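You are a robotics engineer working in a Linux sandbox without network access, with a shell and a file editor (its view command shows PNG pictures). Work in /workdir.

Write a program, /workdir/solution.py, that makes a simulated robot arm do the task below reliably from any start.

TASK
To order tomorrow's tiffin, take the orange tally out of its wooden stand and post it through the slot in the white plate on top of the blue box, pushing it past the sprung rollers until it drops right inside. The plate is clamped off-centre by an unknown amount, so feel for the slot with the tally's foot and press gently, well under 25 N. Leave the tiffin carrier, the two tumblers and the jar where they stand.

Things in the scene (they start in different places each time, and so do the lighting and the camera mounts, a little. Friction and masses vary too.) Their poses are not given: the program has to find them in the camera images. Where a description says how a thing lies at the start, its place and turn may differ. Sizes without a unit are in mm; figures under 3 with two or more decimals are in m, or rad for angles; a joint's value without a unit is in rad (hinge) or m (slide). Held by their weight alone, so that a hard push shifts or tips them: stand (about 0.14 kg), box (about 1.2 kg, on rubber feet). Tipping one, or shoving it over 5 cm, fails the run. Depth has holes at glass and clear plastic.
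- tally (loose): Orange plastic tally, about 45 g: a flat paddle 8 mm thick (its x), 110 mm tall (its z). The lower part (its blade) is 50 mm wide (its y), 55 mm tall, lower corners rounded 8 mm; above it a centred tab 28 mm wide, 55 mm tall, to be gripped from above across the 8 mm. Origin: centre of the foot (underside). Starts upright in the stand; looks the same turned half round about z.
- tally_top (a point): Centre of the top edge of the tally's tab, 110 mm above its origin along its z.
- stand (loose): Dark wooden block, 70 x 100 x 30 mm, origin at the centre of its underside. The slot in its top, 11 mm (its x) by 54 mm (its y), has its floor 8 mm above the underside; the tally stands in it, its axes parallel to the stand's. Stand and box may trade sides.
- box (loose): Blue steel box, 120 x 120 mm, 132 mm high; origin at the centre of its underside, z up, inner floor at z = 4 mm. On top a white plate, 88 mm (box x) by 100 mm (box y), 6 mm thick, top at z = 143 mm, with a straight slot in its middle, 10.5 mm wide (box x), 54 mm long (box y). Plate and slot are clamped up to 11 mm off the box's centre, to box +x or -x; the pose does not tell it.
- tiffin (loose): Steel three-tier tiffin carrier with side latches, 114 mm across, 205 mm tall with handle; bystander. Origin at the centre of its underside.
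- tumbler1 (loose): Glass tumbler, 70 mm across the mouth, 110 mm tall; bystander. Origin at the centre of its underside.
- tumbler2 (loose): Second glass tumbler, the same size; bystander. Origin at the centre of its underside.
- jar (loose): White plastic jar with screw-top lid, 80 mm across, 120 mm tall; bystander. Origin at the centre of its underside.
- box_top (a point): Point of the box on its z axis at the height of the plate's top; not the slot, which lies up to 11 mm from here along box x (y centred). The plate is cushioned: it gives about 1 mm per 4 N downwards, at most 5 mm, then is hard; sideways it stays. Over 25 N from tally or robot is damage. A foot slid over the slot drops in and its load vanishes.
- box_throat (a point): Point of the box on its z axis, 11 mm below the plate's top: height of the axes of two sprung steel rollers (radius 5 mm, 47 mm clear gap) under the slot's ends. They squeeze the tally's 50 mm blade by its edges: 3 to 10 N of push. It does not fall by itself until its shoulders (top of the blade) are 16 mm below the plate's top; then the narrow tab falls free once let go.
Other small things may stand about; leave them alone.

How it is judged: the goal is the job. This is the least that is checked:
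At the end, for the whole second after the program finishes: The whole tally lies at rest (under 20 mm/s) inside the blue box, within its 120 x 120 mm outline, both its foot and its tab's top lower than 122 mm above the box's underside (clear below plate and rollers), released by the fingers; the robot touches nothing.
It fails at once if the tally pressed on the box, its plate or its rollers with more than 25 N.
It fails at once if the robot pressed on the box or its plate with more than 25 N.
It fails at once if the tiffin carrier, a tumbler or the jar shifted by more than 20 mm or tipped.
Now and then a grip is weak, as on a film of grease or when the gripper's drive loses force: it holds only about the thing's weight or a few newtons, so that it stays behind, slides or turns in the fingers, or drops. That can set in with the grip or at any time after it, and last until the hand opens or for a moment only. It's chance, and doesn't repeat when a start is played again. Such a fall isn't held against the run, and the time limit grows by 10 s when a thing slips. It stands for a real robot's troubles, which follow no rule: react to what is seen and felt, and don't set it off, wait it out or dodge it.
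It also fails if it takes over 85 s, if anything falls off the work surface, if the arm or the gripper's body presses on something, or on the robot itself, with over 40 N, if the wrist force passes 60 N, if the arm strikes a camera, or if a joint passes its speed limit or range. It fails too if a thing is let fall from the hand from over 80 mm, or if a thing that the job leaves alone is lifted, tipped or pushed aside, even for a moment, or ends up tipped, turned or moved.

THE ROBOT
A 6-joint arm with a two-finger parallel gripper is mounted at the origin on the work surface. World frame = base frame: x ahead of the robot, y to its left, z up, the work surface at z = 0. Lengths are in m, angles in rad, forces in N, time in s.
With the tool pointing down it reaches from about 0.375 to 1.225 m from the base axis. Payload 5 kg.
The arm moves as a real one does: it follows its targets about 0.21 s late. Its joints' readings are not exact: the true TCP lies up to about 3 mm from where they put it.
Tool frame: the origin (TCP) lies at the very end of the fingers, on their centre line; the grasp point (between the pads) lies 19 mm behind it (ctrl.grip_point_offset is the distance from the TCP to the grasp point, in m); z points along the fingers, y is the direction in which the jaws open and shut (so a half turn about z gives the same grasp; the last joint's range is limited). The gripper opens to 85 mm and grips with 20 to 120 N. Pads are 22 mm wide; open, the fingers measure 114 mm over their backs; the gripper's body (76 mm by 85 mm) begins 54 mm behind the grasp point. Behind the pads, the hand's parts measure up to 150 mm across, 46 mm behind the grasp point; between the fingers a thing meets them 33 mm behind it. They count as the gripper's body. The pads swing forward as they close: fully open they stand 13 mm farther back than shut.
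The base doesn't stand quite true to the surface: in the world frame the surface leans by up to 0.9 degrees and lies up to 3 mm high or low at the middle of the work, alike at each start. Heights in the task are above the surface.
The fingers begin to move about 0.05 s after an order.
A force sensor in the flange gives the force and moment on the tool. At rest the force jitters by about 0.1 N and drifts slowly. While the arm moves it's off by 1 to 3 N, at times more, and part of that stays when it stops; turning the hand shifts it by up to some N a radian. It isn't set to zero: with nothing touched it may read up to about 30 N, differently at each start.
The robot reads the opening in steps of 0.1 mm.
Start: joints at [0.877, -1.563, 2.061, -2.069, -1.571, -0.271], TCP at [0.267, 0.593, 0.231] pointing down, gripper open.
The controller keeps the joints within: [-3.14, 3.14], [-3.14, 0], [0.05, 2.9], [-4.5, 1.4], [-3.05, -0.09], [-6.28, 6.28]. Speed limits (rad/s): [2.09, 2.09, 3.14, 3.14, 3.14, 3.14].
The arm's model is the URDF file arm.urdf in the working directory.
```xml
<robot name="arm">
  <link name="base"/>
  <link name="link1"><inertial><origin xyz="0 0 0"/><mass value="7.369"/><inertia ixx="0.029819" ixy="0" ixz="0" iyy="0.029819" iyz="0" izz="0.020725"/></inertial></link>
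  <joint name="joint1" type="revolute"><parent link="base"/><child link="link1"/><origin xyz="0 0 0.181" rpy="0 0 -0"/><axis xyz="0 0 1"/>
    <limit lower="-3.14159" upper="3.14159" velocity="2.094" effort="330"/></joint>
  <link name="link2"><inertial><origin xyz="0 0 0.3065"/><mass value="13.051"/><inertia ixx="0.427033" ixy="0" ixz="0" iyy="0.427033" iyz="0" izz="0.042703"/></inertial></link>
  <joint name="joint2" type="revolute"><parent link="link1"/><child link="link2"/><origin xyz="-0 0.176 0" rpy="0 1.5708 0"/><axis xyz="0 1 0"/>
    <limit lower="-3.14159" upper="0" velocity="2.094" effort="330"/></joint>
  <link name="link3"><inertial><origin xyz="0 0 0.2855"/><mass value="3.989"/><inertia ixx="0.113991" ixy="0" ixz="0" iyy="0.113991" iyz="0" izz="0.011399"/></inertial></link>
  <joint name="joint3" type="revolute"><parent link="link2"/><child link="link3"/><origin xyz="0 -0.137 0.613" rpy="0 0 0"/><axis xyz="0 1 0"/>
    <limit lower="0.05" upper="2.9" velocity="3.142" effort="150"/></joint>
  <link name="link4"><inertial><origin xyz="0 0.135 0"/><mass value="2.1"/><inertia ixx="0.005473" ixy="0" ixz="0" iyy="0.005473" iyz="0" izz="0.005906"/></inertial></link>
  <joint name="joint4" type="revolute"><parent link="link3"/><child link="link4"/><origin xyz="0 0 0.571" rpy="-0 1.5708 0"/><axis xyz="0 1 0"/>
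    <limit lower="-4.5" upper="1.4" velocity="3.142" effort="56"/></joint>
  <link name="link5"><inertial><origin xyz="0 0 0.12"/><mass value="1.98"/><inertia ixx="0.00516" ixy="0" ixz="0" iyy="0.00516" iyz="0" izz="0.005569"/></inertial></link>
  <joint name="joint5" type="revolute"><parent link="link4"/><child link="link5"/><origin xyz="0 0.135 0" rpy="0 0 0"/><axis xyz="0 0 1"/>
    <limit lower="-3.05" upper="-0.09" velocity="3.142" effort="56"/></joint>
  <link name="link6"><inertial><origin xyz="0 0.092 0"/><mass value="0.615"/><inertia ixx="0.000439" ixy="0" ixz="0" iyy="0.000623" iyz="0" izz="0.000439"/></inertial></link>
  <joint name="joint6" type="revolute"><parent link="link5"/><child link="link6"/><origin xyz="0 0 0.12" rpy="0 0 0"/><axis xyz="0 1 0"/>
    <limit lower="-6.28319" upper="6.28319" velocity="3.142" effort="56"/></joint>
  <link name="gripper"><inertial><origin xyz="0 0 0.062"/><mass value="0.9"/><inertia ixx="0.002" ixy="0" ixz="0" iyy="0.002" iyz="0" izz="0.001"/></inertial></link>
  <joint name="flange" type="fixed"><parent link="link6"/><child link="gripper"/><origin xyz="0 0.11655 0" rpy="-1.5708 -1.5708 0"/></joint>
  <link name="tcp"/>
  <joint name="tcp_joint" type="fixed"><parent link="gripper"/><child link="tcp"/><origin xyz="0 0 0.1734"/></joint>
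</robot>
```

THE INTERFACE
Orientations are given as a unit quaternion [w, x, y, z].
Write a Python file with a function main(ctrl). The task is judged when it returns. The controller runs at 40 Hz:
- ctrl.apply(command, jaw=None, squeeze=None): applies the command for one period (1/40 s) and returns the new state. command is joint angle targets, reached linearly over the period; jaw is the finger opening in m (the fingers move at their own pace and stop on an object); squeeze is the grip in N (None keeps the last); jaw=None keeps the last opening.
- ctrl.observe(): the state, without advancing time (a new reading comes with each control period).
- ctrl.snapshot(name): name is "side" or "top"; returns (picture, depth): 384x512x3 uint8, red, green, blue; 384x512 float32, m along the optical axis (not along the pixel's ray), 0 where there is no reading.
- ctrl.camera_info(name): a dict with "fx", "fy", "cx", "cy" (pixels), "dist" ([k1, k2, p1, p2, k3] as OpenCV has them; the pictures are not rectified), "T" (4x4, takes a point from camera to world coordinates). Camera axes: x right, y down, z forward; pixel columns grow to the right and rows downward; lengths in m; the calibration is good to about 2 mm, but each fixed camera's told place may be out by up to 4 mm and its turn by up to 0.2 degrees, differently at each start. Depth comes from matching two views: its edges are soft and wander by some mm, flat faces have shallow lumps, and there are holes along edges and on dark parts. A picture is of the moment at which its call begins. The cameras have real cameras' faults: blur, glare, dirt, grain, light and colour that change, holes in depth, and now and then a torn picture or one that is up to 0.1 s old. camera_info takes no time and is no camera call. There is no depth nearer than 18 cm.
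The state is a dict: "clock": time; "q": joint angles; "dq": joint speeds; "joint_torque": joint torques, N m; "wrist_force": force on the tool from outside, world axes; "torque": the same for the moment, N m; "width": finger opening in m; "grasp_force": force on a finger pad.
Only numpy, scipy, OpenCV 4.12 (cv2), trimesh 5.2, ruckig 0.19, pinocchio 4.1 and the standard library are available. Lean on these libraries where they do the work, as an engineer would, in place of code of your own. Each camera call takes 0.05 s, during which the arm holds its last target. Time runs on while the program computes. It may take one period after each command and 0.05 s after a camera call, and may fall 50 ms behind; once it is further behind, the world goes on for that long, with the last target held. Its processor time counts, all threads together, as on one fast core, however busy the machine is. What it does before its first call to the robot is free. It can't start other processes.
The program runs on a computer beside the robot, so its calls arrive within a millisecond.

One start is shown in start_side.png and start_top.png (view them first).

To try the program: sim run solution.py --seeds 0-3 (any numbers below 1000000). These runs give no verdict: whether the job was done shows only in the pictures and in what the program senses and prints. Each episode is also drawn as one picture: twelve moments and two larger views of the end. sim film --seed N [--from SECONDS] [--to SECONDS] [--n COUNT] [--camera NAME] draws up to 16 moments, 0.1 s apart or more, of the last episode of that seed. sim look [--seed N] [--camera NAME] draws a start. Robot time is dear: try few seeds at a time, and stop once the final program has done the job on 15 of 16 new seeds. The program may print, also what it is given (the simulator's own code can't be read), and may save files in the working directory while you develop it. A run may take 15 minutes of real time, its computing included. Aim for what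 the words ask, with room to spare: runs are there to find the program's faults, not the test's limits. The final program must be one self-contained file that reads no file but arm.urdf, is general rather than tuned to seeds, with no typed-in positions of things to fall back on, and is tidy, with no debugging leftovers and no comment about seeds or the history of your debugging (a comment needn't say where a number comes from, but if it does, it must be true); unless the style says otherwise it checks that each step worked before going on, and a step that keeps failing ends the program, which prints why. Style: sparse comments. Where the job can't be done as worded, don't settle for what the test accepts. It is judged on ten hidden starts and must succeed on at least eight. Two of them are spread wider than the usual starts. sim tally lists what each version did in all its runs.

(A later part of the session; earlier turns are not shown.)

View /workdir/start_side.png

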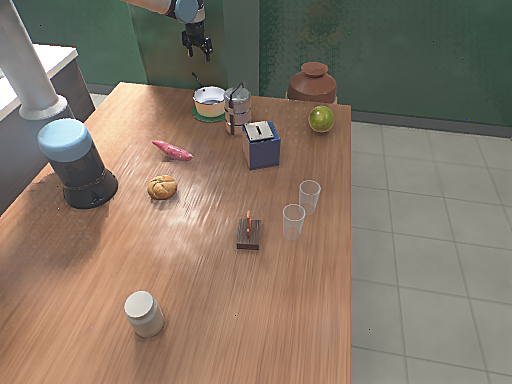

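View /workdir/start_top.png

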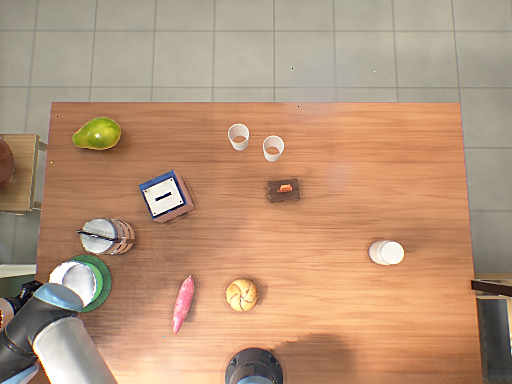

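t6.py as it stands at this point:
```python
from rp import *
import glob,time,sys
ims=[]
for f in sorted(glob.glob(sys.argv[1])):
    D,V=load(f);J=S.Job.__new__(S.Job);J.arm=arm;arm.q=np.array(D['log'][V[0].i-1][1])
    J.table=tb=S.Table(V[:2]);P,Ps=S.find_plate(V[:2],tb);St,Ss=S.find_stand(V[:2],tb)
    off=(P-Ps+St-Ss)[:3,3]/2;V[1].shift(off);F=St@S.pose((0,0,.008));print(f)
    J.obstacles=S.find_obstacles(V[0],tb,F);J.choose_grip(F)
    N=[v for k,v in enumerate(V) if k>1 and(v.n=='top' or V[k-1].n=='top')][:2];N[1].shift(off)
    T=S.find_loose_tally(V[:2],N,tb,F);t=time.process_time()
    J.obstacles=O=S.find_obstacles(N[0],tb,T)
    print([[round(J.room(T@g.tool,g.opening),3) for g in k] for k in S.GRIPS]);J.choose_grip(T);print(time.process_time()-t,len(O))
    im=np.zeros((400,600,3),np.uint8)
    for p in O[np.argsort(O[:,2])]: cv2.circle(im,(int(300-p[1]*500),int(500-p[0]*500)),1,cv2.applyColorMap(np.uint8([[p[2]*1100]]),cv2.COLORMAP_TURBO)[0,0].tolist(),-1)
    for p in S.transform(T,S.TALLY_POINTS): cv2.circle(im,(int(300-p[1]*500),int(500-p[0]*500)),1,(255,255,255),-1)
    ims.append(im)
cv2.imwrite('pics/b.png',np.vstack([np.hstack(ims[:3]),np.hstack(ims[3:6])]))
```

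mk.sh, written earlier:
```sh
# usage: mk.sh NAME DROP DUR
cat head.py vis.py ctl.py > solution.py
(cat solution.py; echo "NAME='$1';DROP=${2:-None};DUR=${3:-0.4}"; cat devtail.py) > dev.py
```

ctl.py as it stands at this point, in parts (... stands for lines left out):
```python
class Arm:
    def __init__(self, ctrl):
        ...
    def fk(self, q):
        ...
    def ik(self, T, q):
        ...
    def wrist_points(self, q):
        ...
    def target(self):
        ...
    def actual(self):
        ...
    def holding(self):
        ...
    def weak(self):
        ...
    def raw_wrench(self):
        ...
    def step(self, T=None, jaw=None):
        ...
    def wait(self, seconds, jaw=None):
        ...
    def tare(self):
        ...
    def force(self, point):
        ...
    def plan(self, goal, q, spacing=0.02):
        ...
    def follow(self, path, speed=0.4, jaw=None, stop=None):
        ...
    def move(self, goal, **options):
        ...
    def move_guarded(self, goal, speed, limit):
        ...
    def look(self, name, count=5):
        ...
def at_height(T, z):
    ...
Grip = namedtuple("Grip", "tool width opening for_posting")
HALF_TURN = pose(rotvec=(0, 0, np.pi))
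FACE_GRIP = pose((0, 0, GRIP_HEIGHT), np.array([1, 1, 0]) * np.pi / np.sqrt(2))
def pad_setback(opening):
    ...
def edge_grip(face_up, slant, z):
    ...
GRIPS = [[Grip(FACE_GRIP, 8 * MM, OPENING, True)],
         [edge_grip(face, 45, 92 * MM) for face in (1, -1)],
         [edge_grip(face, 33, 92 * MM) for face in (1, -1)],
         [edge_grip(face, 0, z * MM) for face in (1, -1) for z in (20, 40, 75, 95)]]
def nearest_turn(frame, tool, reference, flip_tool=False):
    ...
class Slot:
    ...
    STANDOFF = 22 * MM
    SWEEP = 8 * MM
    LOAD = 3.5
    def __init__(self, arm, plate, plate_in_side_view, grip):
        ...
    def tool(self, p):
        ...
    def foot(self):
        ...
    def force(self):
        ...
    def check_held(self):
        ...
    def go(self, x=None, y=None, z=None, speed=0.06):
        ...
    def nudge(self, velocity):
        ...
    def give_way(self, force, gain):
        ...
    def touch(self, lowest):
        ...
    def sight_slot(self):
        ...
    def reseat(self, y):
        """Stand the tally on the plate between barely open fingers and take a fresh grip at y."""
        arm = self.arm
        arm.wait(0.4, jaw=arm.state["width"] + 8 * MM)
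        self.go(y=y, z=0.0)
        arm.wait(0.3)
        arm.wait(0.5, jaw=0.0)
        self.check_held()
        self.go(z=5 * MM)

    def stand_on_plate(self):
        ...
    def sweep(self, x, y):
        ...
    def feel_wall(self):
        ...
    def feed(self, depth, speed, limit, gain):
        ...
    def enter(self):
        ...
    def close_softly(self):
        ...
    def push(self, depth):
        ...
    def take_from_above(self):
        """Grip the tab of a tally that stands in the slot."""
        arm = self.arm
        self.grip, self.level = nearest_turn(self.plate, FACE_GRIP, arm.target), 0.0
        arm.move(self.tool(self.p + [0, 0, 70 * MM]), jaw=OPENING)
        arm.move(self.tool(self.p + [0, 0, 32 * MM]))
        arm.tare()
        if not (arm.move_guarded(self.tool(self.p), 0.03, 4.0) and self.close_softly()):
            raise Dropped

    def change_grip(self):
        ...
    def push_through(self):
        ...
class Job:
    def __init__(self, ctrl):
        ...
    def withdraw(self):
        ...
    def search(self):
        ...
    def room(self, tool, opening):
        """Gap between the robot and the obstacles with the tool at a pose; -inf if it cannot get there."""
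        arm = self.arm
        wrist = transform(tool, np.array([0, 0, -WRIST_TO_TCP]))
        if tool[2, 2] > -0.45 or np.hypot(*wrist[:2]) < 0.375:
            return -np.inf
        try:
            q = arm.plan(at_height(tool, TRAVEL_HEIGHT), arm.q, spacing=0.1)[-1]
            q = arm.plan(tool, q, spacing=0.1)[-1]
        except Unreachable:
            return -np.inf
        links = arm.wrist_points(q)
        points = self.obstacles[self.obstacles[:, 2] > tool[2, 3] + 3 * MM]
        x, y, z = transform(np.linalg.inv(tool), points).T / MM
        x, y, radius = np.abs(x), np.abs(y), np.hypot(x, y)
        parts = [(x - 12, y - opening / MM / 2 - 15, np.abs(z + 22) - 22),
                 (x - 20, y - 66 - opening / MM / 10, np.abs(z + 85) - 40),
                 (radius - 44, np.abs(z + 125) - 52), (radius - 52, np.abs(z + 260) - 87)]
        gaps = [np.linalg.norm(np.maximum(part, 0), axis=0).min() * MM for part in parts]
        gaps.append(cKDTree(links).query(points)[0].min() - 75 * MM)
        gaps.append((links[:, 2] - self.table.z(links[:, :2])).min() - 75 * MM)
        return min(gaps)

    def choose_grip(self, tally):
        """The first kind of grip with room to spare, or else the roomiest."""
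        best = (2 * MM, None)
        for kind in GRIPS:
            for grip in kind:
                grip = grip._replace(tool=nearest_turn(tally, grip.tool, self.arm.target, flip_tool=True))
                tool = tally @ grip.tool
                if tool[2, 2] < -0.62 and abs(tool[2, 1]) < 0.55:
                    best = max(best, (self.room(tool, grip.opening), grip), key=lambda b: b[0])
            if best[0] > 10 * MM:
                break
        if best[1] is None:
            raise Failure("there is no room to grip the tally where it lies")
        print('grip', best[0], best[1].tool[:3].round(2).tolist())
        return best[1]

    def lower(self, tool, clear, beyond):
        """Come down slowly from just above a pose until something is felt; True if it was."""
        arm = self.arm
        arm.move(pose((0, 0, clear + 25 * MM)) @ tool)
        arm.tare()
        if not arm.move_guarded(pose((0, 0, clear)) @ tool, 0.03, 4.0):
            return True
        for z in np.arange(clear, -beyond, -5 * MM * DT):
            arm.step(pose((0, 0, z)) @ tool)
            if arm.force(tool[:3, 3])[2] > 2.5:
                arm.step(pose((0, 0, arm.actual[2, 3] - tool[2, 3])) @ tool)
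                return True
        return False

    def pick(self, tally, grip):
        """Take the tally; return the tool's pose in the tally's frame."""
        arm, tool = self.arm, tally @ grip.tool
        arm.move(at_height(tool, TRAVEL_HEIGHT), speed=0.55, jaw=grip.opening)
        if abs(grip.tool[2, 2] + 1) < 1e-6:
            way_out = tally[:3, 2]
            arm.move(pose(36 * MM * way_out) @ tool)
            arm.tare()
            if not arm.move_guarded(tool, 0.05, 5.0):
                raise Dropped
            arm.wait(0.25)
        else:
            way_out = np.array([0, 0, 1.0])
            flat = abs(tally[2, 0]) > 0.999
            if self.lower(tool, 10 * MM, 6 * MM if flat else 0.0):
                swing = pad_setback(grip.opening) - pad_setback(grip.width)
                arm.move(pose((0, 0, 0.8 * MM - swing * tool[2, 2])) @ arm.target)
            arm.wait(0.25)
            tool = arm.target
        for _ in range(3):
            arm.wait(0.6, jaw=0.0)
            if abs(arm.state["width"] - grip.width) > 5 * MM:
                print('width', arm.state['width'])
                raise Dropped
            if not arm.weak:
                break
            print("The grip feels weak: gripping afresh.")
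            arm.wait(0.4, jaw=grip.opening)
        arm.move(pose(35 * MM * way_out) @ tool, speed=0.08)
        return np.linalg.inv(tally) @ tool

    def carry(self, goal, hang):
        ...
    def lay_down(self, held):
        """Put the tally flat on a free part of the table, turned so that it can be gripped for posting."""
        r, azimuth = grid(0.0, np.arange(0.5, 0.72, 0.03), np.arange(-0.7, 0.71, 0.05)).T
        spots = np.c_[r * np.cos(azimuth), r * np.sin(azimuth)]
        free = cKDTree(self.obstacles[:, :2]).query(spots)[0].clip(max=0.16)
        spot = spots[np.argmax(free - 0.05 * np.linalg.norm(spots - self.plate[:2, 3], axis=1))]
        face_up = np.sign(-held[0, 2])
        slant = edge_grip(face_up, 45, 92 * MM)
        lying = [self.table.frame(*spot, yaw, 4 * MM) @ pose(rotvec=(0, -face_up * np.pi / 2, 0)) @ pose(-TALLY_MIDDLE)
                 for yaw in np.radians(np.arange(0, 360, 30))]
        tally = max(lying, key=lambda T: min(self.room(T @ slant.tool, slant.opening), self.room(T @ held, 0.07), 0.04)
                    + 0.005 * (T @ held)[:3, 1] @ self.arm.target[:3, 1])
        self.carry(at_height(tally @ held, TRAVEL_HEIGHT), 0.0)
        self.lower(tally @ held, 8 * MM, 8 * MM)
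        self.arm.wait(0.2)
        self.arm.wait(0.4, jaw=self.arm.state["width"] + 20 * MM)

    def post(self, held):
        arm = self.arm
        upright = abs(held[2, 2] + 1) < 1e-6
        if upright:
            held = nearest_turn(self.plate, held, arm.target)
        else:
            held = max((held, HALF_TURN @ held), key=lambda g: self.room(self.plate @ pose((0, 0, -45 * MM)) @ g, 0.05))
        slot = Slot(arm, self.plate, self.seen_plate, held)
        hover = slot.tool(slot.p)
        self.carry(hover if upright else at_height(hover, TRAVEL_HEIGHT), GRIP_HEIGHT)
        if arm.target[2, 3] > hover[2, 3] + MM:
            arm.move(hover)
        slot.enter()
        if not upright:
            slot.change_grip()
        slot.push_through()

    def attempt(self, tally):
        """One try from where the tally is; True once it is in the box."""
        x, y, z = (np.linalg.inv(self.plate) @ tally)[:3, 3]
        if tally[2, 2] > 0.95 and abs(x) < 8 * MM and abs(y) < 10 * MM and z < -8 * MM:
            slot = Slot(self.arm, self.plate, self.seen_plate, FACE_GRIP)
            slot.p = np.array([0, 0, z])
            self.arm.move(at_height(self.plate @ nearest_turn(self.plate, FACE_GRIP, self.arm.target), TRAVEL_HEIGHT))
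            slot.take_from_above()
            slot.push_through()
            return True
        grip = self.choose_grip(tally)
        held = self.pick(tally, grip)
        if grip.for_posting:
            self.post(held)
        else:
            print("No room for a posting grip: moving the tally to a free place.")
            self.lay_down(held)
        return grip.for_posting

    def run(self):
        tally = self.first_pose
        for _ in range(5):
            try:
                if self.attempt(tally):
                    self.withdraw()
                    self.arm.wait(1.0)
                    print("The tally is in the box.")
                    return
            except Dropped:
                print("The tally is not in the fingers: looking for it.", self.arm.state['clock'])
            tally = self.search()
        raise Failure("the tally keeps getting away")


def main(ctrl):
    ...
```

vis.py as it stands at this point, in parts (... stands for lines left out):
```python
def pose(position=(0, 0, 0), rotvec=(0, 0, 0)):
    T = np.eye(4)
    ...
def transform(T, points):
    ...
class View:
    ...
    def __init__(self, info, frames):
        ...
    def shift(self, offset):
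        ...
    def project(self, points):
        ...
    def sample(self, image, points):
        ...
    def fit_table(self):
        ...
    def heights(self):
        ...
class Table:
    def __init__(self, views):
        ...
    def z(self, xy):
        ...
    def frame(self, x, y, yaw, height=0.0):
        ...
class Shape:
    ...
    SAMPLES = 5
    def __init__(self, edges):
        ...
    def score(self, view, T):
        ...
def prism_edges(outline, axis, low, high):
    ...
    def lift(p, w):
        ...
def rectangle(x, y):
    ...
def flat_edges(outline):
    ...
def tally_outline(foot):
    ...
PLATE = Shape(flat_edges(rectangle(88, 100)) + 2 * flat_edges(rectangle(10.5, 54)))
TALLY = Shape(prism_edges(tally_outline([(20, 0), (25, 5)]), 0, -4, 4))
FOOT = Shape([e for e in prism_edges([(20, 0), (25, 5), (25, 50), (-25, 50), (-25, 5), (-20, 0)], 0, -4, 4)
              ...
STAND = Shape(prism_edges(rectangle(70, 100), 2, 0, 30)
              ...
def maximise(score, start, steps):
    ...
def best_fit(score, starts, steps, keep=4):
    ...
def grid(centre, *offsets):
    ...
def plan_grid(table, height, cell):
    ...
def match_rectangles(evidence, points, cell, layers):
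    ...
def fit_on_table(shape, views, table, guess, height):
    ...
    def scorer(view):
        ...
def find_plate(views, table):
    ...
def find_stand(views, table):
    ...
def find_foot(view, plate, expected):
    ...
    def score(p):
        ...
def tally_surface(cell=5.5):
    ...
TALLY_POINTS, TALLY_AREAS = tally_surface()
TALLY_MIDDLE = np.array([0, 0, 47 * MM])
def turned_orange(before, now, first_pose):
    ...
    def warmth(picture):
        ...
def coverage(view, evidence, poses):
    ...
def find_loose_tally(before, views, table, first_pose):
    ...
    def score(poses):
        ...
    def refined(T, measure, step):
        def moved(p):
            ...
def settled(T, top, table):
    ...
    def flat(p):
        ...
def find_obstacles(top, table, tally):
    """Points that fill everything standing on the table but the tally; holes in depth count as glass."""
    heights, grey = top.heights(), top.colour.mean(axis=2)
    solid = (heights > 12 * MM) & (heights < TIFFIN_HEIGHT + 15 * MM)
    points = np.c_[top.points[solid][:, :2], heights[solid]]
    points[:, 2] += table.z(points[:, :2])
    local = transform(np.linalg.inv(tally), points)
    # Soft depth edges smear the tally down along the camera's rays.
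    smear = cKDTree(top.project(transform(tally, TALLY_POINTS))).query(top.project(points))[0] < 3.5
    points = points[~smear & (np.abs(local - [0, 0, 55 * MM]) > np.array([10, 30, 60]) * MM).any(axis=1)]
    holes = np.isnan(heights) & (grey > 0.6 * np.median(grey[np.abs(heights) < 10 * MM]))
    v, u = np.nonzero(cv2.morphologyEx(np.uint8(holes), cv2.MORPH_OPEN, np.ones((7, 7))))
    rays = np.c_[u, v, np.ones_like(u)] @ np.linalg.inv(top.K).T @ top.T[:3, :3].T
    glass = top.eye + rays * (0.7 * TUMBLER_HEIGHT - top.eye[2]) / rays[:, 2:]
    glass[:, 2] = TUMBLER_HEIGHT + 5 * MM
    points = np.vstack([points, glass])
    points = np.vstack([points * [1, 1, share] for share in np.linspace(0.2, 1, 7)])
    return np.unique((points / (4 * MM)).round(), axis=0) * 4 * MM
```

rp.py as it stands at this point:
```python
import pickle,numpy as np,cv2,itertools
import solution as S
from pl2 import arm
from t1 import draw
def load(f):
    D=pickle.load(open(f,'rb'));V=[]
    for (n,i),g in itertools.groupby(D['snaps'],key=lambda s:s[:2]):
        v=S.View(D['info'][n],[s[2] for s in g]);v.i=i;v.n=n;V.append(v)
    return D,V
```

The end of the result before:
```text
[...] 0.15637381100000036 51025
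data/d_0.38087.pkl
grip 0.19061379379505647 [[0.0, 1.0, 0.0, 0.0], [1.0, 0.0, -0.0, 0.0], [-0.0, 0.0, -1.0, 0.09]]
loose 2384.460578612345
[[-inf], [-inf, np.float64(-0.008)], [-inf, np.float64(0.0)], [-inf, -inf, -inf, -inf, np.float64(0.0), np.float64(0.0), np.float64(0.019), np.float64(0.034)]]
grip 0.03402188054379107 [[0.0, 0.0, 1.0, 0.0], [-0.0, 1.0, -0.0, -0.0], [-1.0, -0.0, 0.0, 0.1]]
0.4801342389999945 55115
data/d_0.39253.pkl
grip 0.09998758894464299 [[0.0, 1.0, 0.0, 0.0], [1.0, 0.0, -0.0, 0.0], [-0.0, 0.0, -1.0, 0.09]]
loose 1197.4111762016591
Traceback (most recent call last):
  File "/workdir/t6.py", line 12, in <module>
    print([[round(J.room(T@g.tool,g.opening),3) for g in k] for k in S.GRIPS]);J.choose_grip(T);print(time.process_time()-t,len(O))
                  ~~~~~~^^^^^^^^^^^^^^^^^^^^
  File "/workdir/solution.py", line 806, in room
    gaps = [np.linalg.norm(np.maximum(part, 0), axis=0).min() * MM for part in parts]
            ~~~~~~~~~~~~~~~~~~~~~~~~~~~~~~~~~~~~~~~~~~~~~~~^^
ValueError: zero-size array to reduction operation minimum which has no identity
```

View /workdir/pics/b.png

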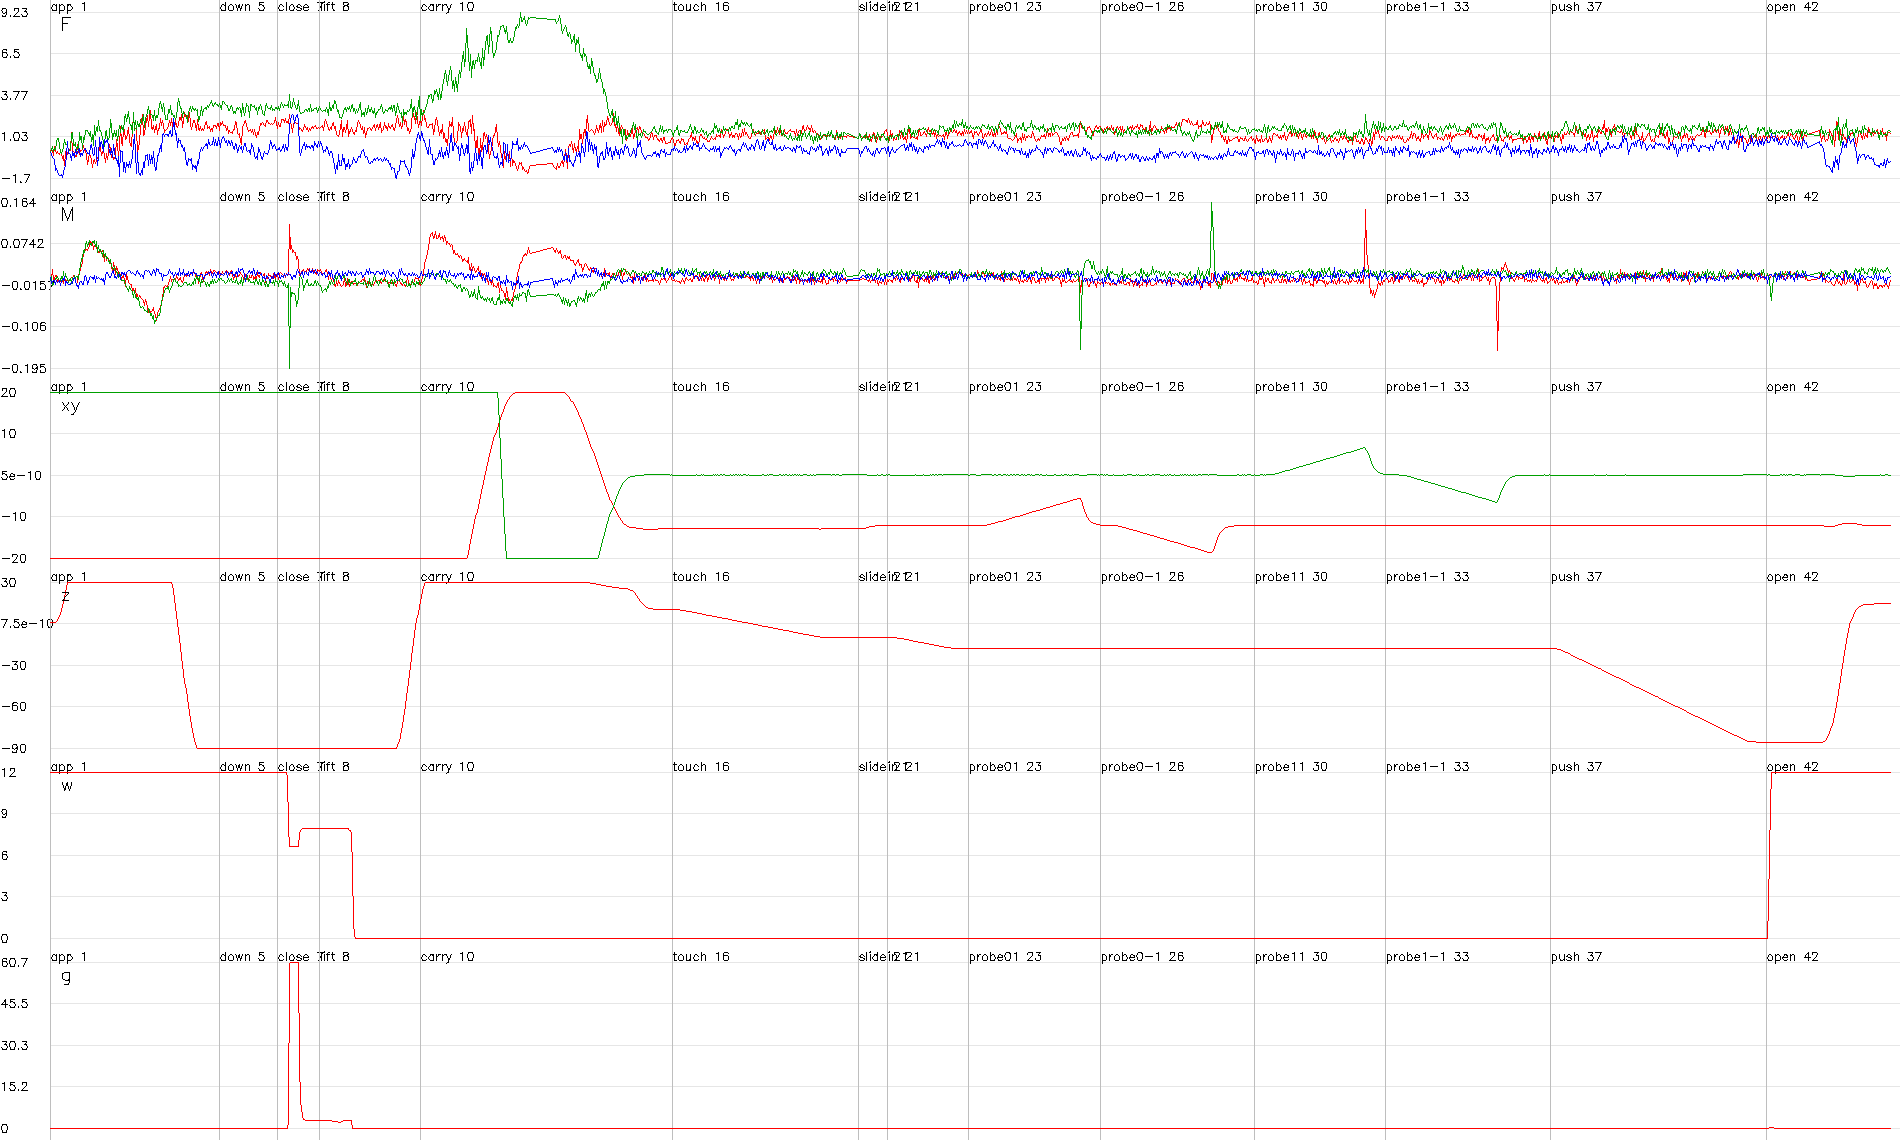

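```bash
cd /workdir; python3 - <<'E'
s=open('ctl.py').read()
s=s.replace("axis=0).min() * MM for part","axis=0).min(initial=np.inf) * MM for part").replace("query(points)[0].min() - 75","query(points)[0].min(initial=np.inf) - 75")
s=s.replace("""                grip = grip._replace(tool=nearest_turn(tally, grip.tool, self.arm.target, flip_tool=True))
                tool = tally @ grip.tool
""","""                tool = tally @ nearest_turn(tally, grip.tool, self.arm.target, flip_tool=True)
""")
s=s.replace("arm, tool = self.arm, tally @ grip.tool","arm = self.arm\n        tool = tally @ nearest_turn(tally, grip.tool, arm.target, flip_tool=True)")
s=s.replace("grip = self.choose_grip(tally)","grip = GRIPS[0][0] if tally is self.first_pose else self.choose_grip(tally)")
open('ctl.py','w').write(s)
E
sh mk.sh n; OMP_NUM_THREADS=1 python3 t6.py 'data/d_*' | sed 's/np.float64//g'
```

View /workdir/pics/b.png

```text
data/d_0.37975.pkl
grip 0.08166893411817194 [[0.0, 1.0, 0.0, 0.0], [1.0, 0.0, -0.0, 0.0], [-0.0, 0.0, -1.0, 0.09]]
loose 1185.6809021956453
[[(0.081)], [-inf, (0.031)], [-inf, (0.03)], [-inf, -inf, -inf, -inf, -inf, -inf, -inf, -inf]]
grip 0.0805536764358655 [[0.0, 1.0, 0.0, 0.0], [1.0, 0.0, -0.0, 0.0], [-0.0, 0.0, -1.0, 0.09]]
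0.185856362 51025
data/d_0.38087.pkl
grip 0.19061379379505647 [[0.0, 1.0, 0.0, 0.0], [1.0, 0.0, -0.0, 0.0], [-0.0, 0.0, -1.0, 0.09]]
loose 2384.460578612345
[[-inf], [-inf, (-0.008)], [-inf, (0.0)], [-inf, -inf, -inf, -inf, (0.0), (0.0), (0.019), (0.034)]]
grip 0.03402188054379107 [[-0.0, -0.0, 1.0, 0.0], [0.0, -1.0, -0.0, -0.0], [1.0, 0.0, 0.0, 0.1]]
0.5795087679999966 55115
data/d_0.39253.pkl
grip 0.09998758894464299 [[0.0, 1.0, 0.0, 0.0], [1.0, 0.0, -0.0, 0.0], [-0.0, 0.0, -1.0, 0.09]]
loose 1197.4111762016591
[[(0.448)], [(0.359), -inf], [(0.313), -inf], [-inf, -inf, -inf, -inf, -inf, -inf, -inf, -inf]]
grip 0.4478285081682634 [[0.0, 1.0, 0.0, 0.0], [1.0, 0.0, -0.0, 0.0], [-0.0, 0.0, -1.0, 0.09]]
0.14084552799999983 53570
data/d_0.40387.pkl
grip 0.18594330416953492 [[0.0, 1.0, 0.0, 0.0], [1.0, 0.0, -0.0, 0.0], [-0.0, 0.0, -1.0, 0.09]]
loose 1002.6224292827185
[[(0.163)], [(0.081), (0.099)], [-inf, (0.076)], [-inf, -inf, -inf, -inf, -inf, -inf, -inf, -inf]]
grip 0.16269899989310221 [[0.0, 1.0, 0.0, 0.0], [1.0, 0.0, -0.0, 0.0], [-0.0, 0.0, -1.0, 0.09]]
0.2508487489999993 78387
data/d_0.40607.pkl
grip 0.1619620910190354 [[0.0, 1.0, 0.0, 0.0], [1.0, 0.0, -0.0, 0.0], [-0.0, 0.0, -1.0, 0.09]]
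loose 3581.3389099648175
[[-inf], [-inf, (0.034)], [-inf, (0.038)], [-inf, -inf, -inf, -inf, (0.001), (0.02), (0.056), (0.059)]]
grip 0.03398244769626786 [[0.71, -0.0, 0.71, -0.0], [-0.0, -1.0, -0.0, 0.0], [0.71, 0.0, -0.71, 0.09]]
0.3295880280001029 58007
data/d_0.40835.pkl
grip 0.08300889891413503 [[0.0, 1.0, 0.0, 0.0], [1.0, 0.0, -0.0, 0.0], [-0.0, 0.0, -1.0, 0.09]]
loose 793.4708165428927
[[(0.446)], [-inf, (0.36)], [-inf, (0.314)], [-inf, -inf, -inf, -inf, -inf, -inf, -inf, -inf]]
grip 0.44580465548708964 [[0.0, 1.0, 0.0, 0.0], [1.0, 0.0, -0.0, 0.0], [-0.0, 0.0, -1.0, 0.09]]
0.1562473650000129 59543
```

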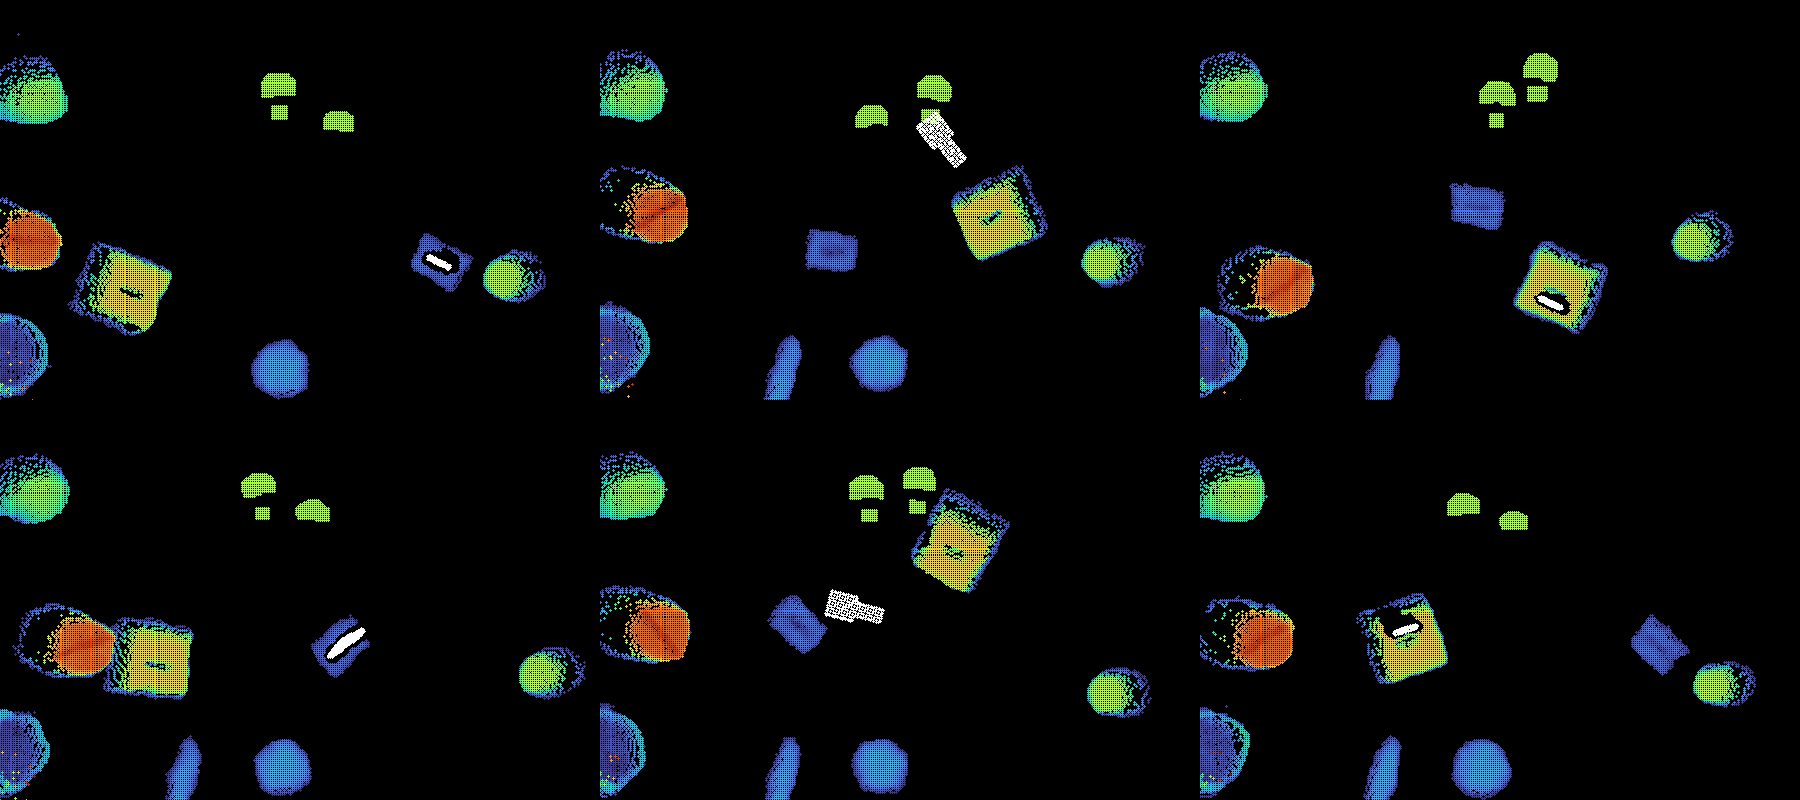

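```bash
cd /workdir; cat > t7.py <<'E'
from rp import *
import glob
rows=[]
for f in sorted(glob.glob('data/d_*')):
    D,V=load(f);v=V[0];h=np.isnan(v.depth);sl=np.s_[115:200,200:340]
    im=np.uint8(v.colour[...,::-1]);b=im.copy();b[h]=(255,0,0)
    m=cv2.morphologyEx(cv2.morphologyEx(np.uint8(h),cv2.MORPH_OPEN,np.ones((3,3))),cv2.MORPH_CLOSE,np.ones((11,11)));m=cv2.morphologyEx(m,cv2.MORPH_OPEN,np.ones((7,7)));c=im.copy();c[m>0]=(0,255,0)
    rows.append(np.vstack([im[sl],b[sl],c[sl]]))
cv2.imwrite('pics/b.png',cv2.resize(np.hstack(rows),None,fx=2.3,fy=2.3,interpolation=0))
E
python3 t7.py
```

View /workdir/pics/b.png

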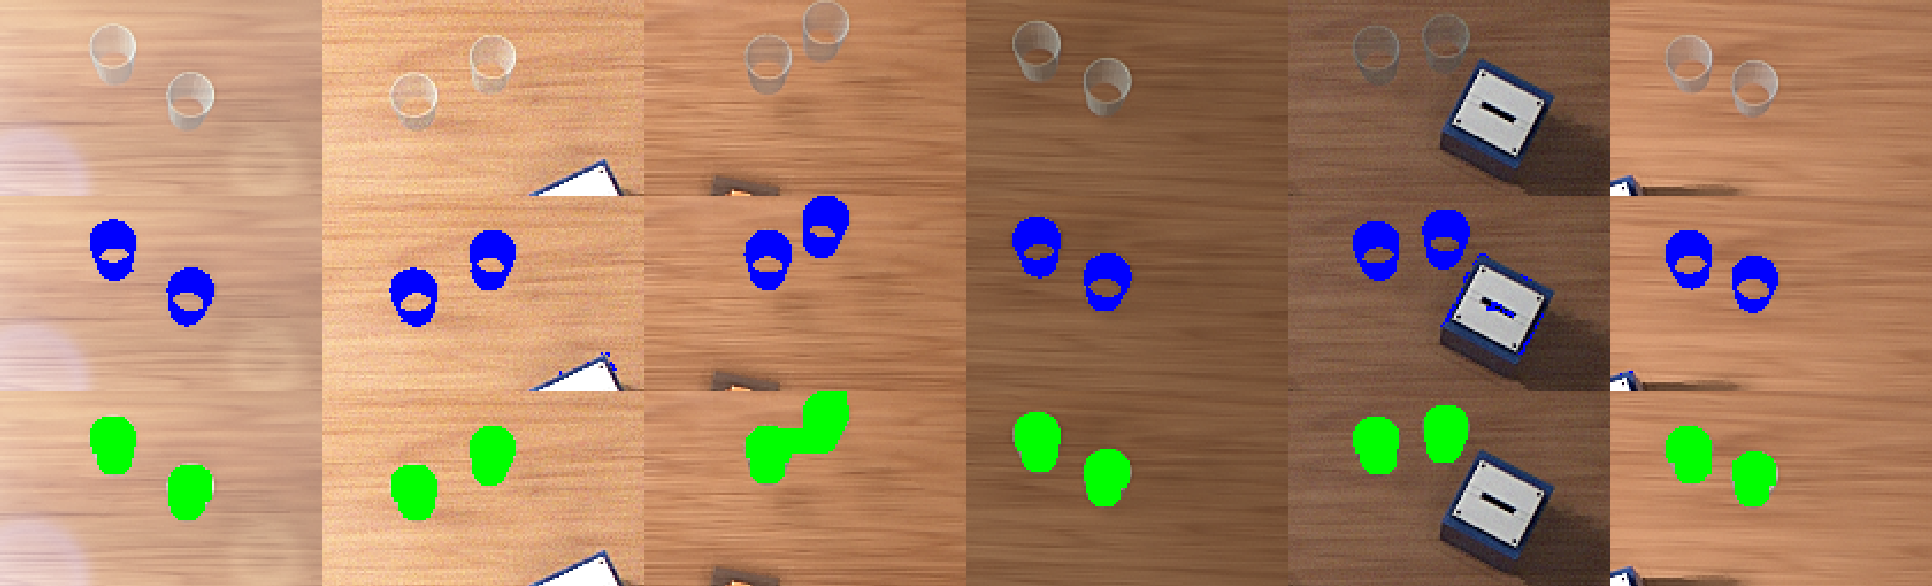

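```bash
cd /workdir; python3 - <<'E'
s=open('vis.py').read()
s=s.replace("""    v, u = np.nonzero(cv2.morphologyEx(np.uint8(holes), cv2.MORPH_OPEN, np.ones((7, 7))))
""","""    for operation, size in ((cv2.MORPH_OPEN, 3), (cv2.MORPH_CLOSE, 11), (cv2.MORPH_OPEN, 7)):
        holes = cv2.morphologyEx(np.uint8(holes), operation, np.ones((size, size)))
    v, u = np.nonzero(holes)
""").replace("0.7 * TUMBLER","0.85 * TUMBLER")
open('vis.py','w').write(s)
E
sh mk.sh e "(1.2,4.2)"; sim run dev.py --seeds 8,9,12,13
```

```text
seed 8: ran (48.68 s, 1.35 s of it while the program computed)
  peaks (forces smoothed over 0.04 s; joint_speed as a share of its limit): {'wrist_N': 4.61, 'joint_speed': 0.54}
  printed:
    FORCED slip 9.2667
    The tally is not in the fingers: looking for it. 10.7917
    loose 970.8713514898869
    found [[0.674, -0.696, 0.246, 0.505], [0.728, 0.572, -0.378, -0.073], [0.123, 0.434, 0.892, 0.024]] 13.2167
    grip 0.12502403836510545 [[0.0, 1.0, 0.0, 0.0], [1.0, 0.0, -0.0, 0.0], [-0.0, 0.0, -1.0, 0.09]]
    WEAK at 24.19 tare 7.7
    touch True level 13.8 slot [ 0.  -2.6] t 27.1
    The tally is not firmly seated in the fingers: gripping it afresh.
    touch True level 0.5 slot [-1.1  1.5] t 31.3
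    in slot at [ 0.1  1.5 -6.5] t 38.2
    pushed True to [  0.1   1.4 -76.6] [-0.  -0.   0.6] t 43.3
    The tally is in the box.
    data/e_0.40387.pkl
seed 9: ran (44.78 s, 1.58 s of it while the program computed)
  peaks (forces smoothed over 0.04 s; joint_speed as a share of its limit): {'wrist_N': 5.07, 'joint_speed': 0.52}
  printed:
    FORCED slip 10.5917
    The tally is not in the fingers: looking for it. 11.1417
    loose 539.094165216569
    found [[-0.94, 0.339, -0.024, 0.593], [-0.338, -0.941, -0.024, -0.175], [-0.031, -0.014, 0.999, 0.149]] 14.4667
    grip 0.4509759357086022 [[0.0, 1.0, 0.0, 0.0], [1.0, 0.0, -0.0, 0.0], [-0.0, 0.0, -1.0, 0.09]]
    touch True level 5.6 slot [-4.3 -4.9] t 26.6
    in slot at [-3.3 -4.8 -1.3] t 33.2
    pushed True to [ -3.3  -2.5 -71.6] [-0.  -0.   0.5] t 39.4
    The tally is in the box.
    data/e_0.38087.pkl
seed 12: ran (43.38 s, 1.27 s of it while the program computed)
  peaks (forces smoothed over 0.04 s; joint_speed as a share of its limit): {'wrist_N': 4.46, 'joint_speed': 0.54}
  printed:
    FORCED slip 10.375
    The tally is not in the fingers: looking for it. 10.925
    loose 1209.1876692087242
    found [[0.898, 0.44, -0.011, 0.394], [-0.44, 0.898, -0.004, -0.102], [0.007, 0.009, 1.0, 0.144]] 14.25
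    grip 0.44836613562984645 [[0.0, 1.0, 0.0, 0.0], [1.0, 0.0, -0.0, 0.0], [-0.0, 0.0, -1.0, 0.09]]
    touch True level 2.8 slot [ 1.2 -0.9] t 26.3
    in slot at [ 0.6 -0.9 -4.2] t 32.9
    pushed True to [  0.6  -0.8 -74.4] [-0.1  0.   0.1] t 38.0
    The tally is in the box.
    data/e_0.39253.pkl
seed 13: stopped at 83.73 s: the program stopped with an error, or used up its computing time (83.73 s, 2.23 s of it while the program computed)
  peaks (forces smoothed over 0.04 s; joint_speed as a share of its limit): {'wrist_N': 23.96, 'joint_speed': 0.52}
  printed:
    Traceback (most recent call last):
      File "/workdir/dev.py", line 993, in main
        _pk.dump(dict(log=p.log,snaps=p.snaps,info={n:ctrl.camera_info(n) for n in CAMERAS}),open(name,'wb'))
        ~~~~~~~~^^^^^^^^^^^^^^^^^^^^^^^^^^^^^^^^^^^^^^^^^^^^^^^^^^^^^^^^^^^^^^^^^^^^^^^^^^^^^^^^^^^^^^^^^^^^^
    OSError: [Errno 27] File too large
    FORCED slip 8.05
    The tally is not in the fingers: looking for it. 9.725
    loose 3412.7610060181228
    found [[0.01, 0.973, 0.231, 0.589], [0.002, 0.231, -0.973, 0.168], [-1.0, 0.01, 0.001, 0.005]] 12.925
    grip 0.07232730483017125 [[-0.0, -0.0, 1.0, 0.0], [0.0, -1.0, -0.0, -0.0], [1.0, 0.0, 0.0, 0.1]]
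    No room for a posting grip: moving the tally to a free place.
    loose 3992.76854706406
    found [[0.01, 0.998, 0.068, 0.595], [0.002, 0.068, -0.998, -0.28], [-1.0, 0.01, -0.001, 0.005]] 36.2583
    grip 0.07071667025736852 [[0.71, -0.0, 0.71, -0.0], [-0.0, -1.0, -0.0, 0.0], [0.71, 0.0, -0.71, 0.09]]
    touch True level 5.0 slot [-2.3 -9.3] t 55.6
    The tally is not firmly seated in the fingers: gripping it afresh.
    touch True level 0.4 slot [-3.3 -1.1] t 59.9
    in slot at [ 0.4 -1.1 -6.4] t 67.4
    pushed True to [ -0.3  -0.9 -77.2] [-0.  -0.  -0.5] t 79.7
    The tally is in the box.
    data/e_0.40607.pkl
seed 8 drawn, picture: /workdir/pics/film_25_8.png
seed 9 drawn, picture: /workdir/pics/film_25_9.png
seed 12 drawn, picture: /workdir/pics/film_25_12.png
seed 13 drawn, picture: /workdir/pics/film_25_13.png
4 run
```

```bash
cd /workdir; sim film --seed 13 --from 12 --to 83 --n 16; ls -la data | tail -20
```

```text
picture: /workdir/pics/part_0_13.png
-rw-r--r-- 1 agent agent 38832053 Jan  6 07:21 d_0.40835.pkl
-rw-r--r-- 1 agent agent 46184203 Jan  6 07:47 e_0.38087.pkl
-rw-r--r-- 1 agent agent 46163347 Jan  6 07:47 e_0.39253.pkl
-rw-r--r-- 1 agent agent 53139538 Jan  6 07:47 e_0.40387.pkl
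-rw-r--r-- 1 agent agent 67108864 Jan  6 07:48 e_0.40607.pkl
-rw-r--r-- 1 agent agent 26744387 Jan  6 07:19 n_0.37345.pkl
-rw-r--r-- 1 agent agent 26697926 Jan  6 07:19 n_0.38186.pkl
-rw-r--r-- 1 agent agent 26714042 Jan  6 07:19 n_0.39573.pkl
-rw-r--r-- 1 agent agent 26748179 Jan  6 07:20 n_0.40989.pkl
-rw-r--r-- 1 agent agent 47508461 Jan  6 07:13 p_0.3728.pkl
-rw-r--r-- 1 agent agent 47441780 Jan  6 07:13 p_0.3825.pkl
-rw-r--r-- 1 agent agent 47405666 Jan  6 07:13 p_0.3881.pkl
-rw-r--r-- 1 agent agent 16517516 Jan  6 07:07 s0.pkl
-rw-r--r-- 1 agent agent 16517516 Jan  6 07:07 s1.pkl
-rw-r--r-- 1 agent agent 16517516 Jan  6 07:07 s2.pkl
-rw-r--r-- 1 agent agent 16517516 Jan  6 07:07 s3.pkl
-rw-r--r-- 1 agent agent 16517516 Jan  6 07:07 s4.pkl
-rw-r--r-- 1 agent agent 16517516 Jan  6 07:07 s5.pkl
-rw-r--r-- 1 agent agent 16517516 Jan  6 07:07 s6.pkl
-rw-r--r-- 1 agent agent 16517516 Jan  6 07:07 s7.pkl
```

View /workdir/pics/part_0_13.png

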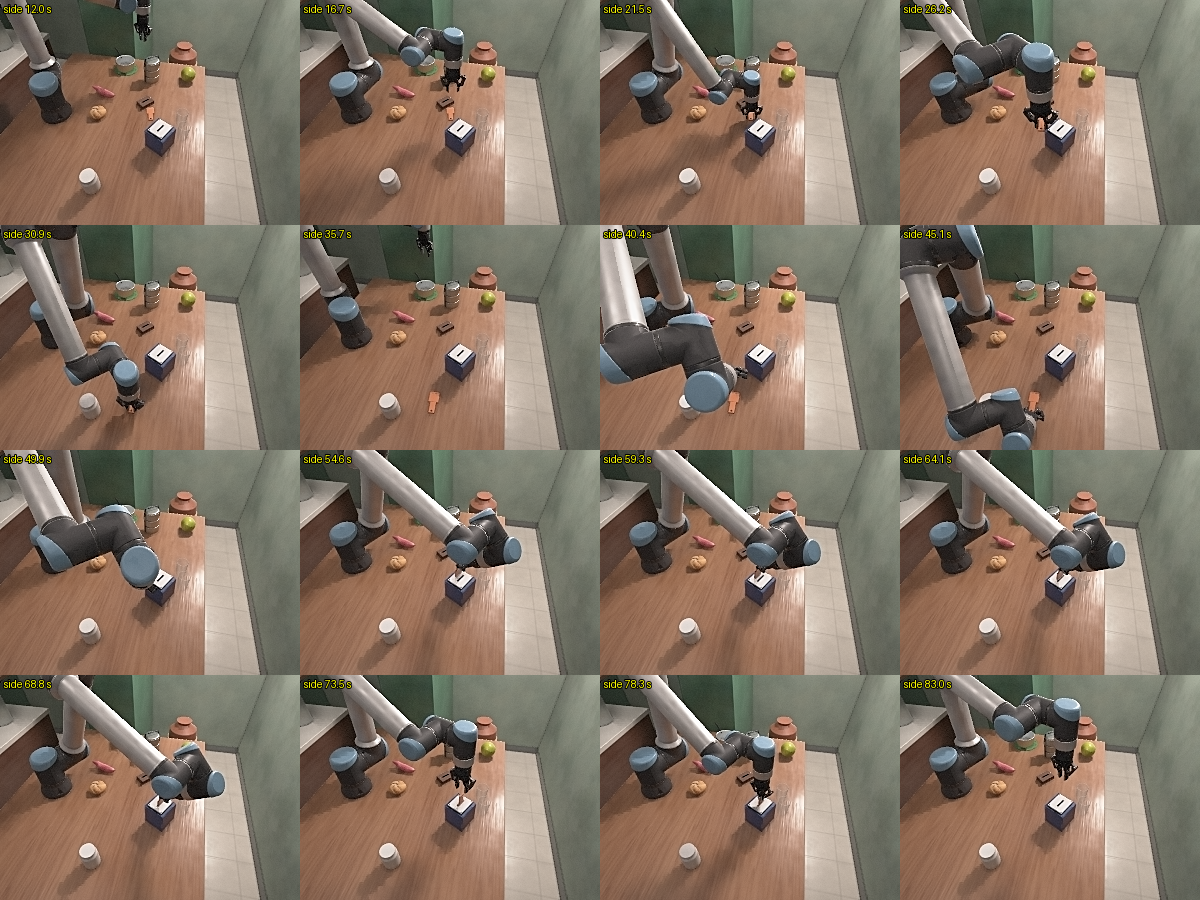

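```bash
cd /workdir; rm data/p_* data/e_0.40607.pkl; python3 - <<'E'
s=open('devtail.py').read()
s=s.replace("""        _pk.dump(dict(log=p.log,snaps=p.snaps,info={n:ctrl.camera_info(n) for n in CAMERAS}),open(name,'wb'))""","""        _pk.dump(dict(log=p.log,snaps=[(n,i,(f[0],np.uint16(np.clip(f[1],0,6)*1e4))) for n,i,f in p.snaps[:62]],info={n:ctrl.camera_info(n) for n in CAMERAS}),open(name,'wb'))""")
open('devtail.py','w').write(s)
s=open('rp.py').read()
s=s.replace("[s[2] for s in g]","[s[2] if s[2][1].dtype!=np.uint16 else (s[2][0],np.float32(s[2][1])/1e4) for s in g]")
open('rp.py','w').write(s)
s=open('ctl.py').read()
a=s.index("    def lower(self");b=s.index("    def pick(self")
s=s[:a]+'''    def lower(self, tool, clear, beyond):
        """Come down on a pose, slowly over the last stretch, until something is felt; True if it was."""
        arm = self.arm
        arm.move(pose((0, 0, clear + 15 * MM)) @ tool)
        arm.tare()
        if not arm.move_guarded(pose((0, 0, clear)) @ tool, 0.03, 4.0):
            return True
        for z in np.arange(clear, -beyond, -3.5 * MM * DT):
            arm.step(pose((0, 0, z)) @ tool)
            if arm.force(tool[:3, 3])[2] > 2.0:
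                print('felt at', (arm.actual[2, 3] - tool[2, 3]) / MM)
                arm.step(at_height(tool, arm.actual[2, 3]))
                return True
        return False

'''+s[b:]
s=s.replace("""            if self.lower(tool, 10 * MM, 6 * MM if flat else 0.0):
                swing = pad_setback(grip.opening) - pad_setback(grip.width)
                arm.move(pose((0, 0, 0.8 * MM - swing * tool[2, 2])) @ arm.target)
""","""            # The pads swing forward as they close, so they must back off a surface that they have touched.
            gap = 0.8 * MM - tool[2, 2] * (pad_setback(grip.opening) - pad_setback(grip.width))
            if self.lower(pose((0, 0, -gap * flat)) @ tool, 6 * MM, 5 * MM * flat):
                arm.move(pose((0, 0, gap)) @ arm.target)
""")
s=s.replace("""        self.carry(at_height(tally @ held, TRAVEL_HEIGHT), 0.0)
        self.lower(tally @ held, 8 * MM, 8 * MM)
        self.arm.wait(0.2)
        self.arm.wait(0.4, jaw=self.arm.state["width"] + 20 * MM)
""","""        self.carry(tally @ held, GRIP_HEIGHT)
        self.lower(tally @ held, 6 * MM, 8 * MM)
        self.arm.wait(0.4, jaw=self.arm.state["width"] + 18 * MM)
        self.withdraw()
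        return tally
""")
a=s.index("        grip = GRIPS[0][0] if");b=s.index("    def run(self)")
s=s[:a]+'''        grip = GRIPS[0][0] if tally is self.first_pose else self.choose_grip(tally)
        if not grip.for_posting:
            print("No room for a posting grip: moving the tally to a free place.")
            tally = self.lay_down(self.pick(tally, grip))
            grip = self.choose_grip(tally)
            if not grip.for_posting:
                raise Failure("there is no room on the table for a posting grip")
        self.post(self.pick(tally, grip))

'''+s[b:]
s=s.replace("""            slot.push_through()
            return True
""","""            slot.push_through()
            return
""").replace('"""One try from where the tally is; True once it is in the box."""','"""One try at getting the tally from where it is into the box."""')
s=s.replace("""                if self.attempt(tally):
                    self.withdraw()
                    self.arm.wait(1.0)
                    print("The tally is in the box.")
                    return
            except Dropped:
                print("The tally is not in the fingers: looking for it.", self.arm.state['clock'])
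            tally = self.search()
""","""                self.attempt(tally)
            except Dropped:
                print("The tally is not in the fingers: looking for it.", self.arm.state['clock'])
                tally = self.search()
            else:
                self.withdraw()
                self.arm.wait(0.6)
                print("The tally is in the box.")
                return
""")
open('ctl.py','w').write(s)
E
sh mk.sh f "(1.7,2.3)"; sim run dev.py --seeds 14-17
```

```text
seed 14: ran (16.03 s, 1.11 s of it while the program computed)
  peaks (forces smoothed over 0.04 s; joint_speed as a share of its limit): {'wrist_N': 3.35, 'joint_speed': 0.47}
  printed:
    FORCED slip 8.9167
    The tally is not in the fingers: looking for it. 10.0167
    loose 1509.4399820289154
    found [[0.289, 0.095, 0.953, 0.604], [-0.641, 0.758, 0.119, 0.189], [-0.711, -0.645, 0.28, 0.013]] 13.3667
    Stopped: there is no room to grip the tally where it lies.
    data/f_0.40329.pkl
seed 15: ran (74.02 s, 1.14 s of it while the program computed)
  peaks (forces smoothed over 0.04 s; joint_speed as a share of its limit): {'wrist_N': 7.18, 'joint_speed': 0.54}
  printed:
    FORCED slip 9.4583
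    The tally is not in the fingers: looking for it. 10.6083
    loose 4214.266726265999
    found [[0.009, 0.532, 0.846, 0.522], [0.002, 0.847, -0.532, -0.234], [-1.0, 0.007, 0.006, 0.003]] 13.2583
    grip 0.07396132605418426 [[0.71, -0.0, 0.71, -0.0], [-0.0, -1.0, -0.0, 0.0], [0.71, 0.0, -0.71, 0.09]]
    felt at 2.4190159166421457
    touch True level 4.2 slot [-3.6 -7.3] t 31.4
    in slot at [-0.6 -7.3 -2.6] t 38.9
    WEAK at 49.35 feed 7.8
    pushed True to [ -1.   -7.6 -77.4] [0.7 0.  0.7] t 51.4
    The tally is still between the rollers.
    WEAK at 55.48 close_softly 7.9
    pushed True to [ -0.8  -7.6 -77.4] [ 0.4 -0.1  0.4] t 57.2
    The tally is still between the rollers.
    pushed True to [ -0.9  -7.4 -77.3] [0.1 1.5 2.2] t 63.0
    The tally is still between the rollers.
    pushed True to [ -0.8  -7.6 -77.2] [ 0.6 -0.   0.2] t 69.0
    The tally is in the box.
    data/f_0.37809.pkl
seed 16: ran (53.55 s, 1.23 s of it while the program computed)
  peaks (forces smoothed over 0.04 s; joint_speed as a share of its limit): {'wrist_N': 4.94, 'joint_speed': 0.52}
  printed:
    FORCED slip 8.6833
    The tally is not in the fingers: looking for it. 9.9583
    loose 1454.8742981643657
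    found [[-0.803, 0.262, -0.535, 0.471], [-0.314, -0.949, 0.007, 0.239], [-0.506, 0.174, 0.845, 0.027]] 13.1583
    grip 0.13580081075251993 [[0.71, -0.0, 0.71, -0.0], [-0.0, -1.0, -0.0, 0.0], [0.71, 0.0, -0.71, 0.09]]
    touch True level 4.0 slot [-3.3 -0.9] t 28.1
    in slot at [-3.9 -0.9 -3. ] t 35.0
    WEAK at 46.05 feed 7.9
    pushed True to [ -1.    1.5 -77.1] [ 0.2  0.1 -0.1] t 48.5
    The tally is in the box.
    data/f_0.38417.pkl
seed 17: ran (72.03 s, 1.61 s of it while the program computed)
  peaks (forces smoothed over 0.04 s; joint_speed as a share of its limit): {'wrist_N': 20.11, 'joint_speed': 0.54}
  printed:
    FORCED slip 10.2583
    The tally is not in the fingers: looking for it. 11.5583
    loose 3618.675526737031
    found [[0.01, -0.849, 0.528, 0.623], [0.002, 0.528, 0.849, -0.125], [-1.0, -0.008, 0.007, 0.005]] 14.1083
    grip 0.05915508103173693 [[-0.0, -0.0, 1.0, 0.01], [0.0, -1.0, -0.0, -0.0], [1.0, 0.0, 0.0, 0.02]]
    No room for a posting grip: moving the tally to a free place.
    felt at 1.4346252295210005
    felt at 0.013336043719088322
    grip 0.042430005849938286 [[0.71, -0.0, 0.71, -0.0], [-0.0, -1.0, -0.0, 0.0], [0.71, 0.0, -0.71, 0.09]]
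    felt at 0.10365629022340145
    touch True level 6.3 slot [ 0.4 -7.5] t 47.0
    in slot at [ 4.  -7.5 -0.6] t 54.6
    pushed True to [  2.9  -7.5 -77. ] [ 0.  -0.  -0.4] t 67.0
    The tally is in the box.
    data/f_0.41108.pkl
seed 14 drawn, picture: /workdir/pics/film_29_14.png
seed 15 drawn, picture: /workdir/pics/film_29_15.png
seed 16 drawn, picture: /workdir/pics/film_29_16.png
seed 17 drawn, picture: /workdir/pics/film_29_17.png
4 run
```

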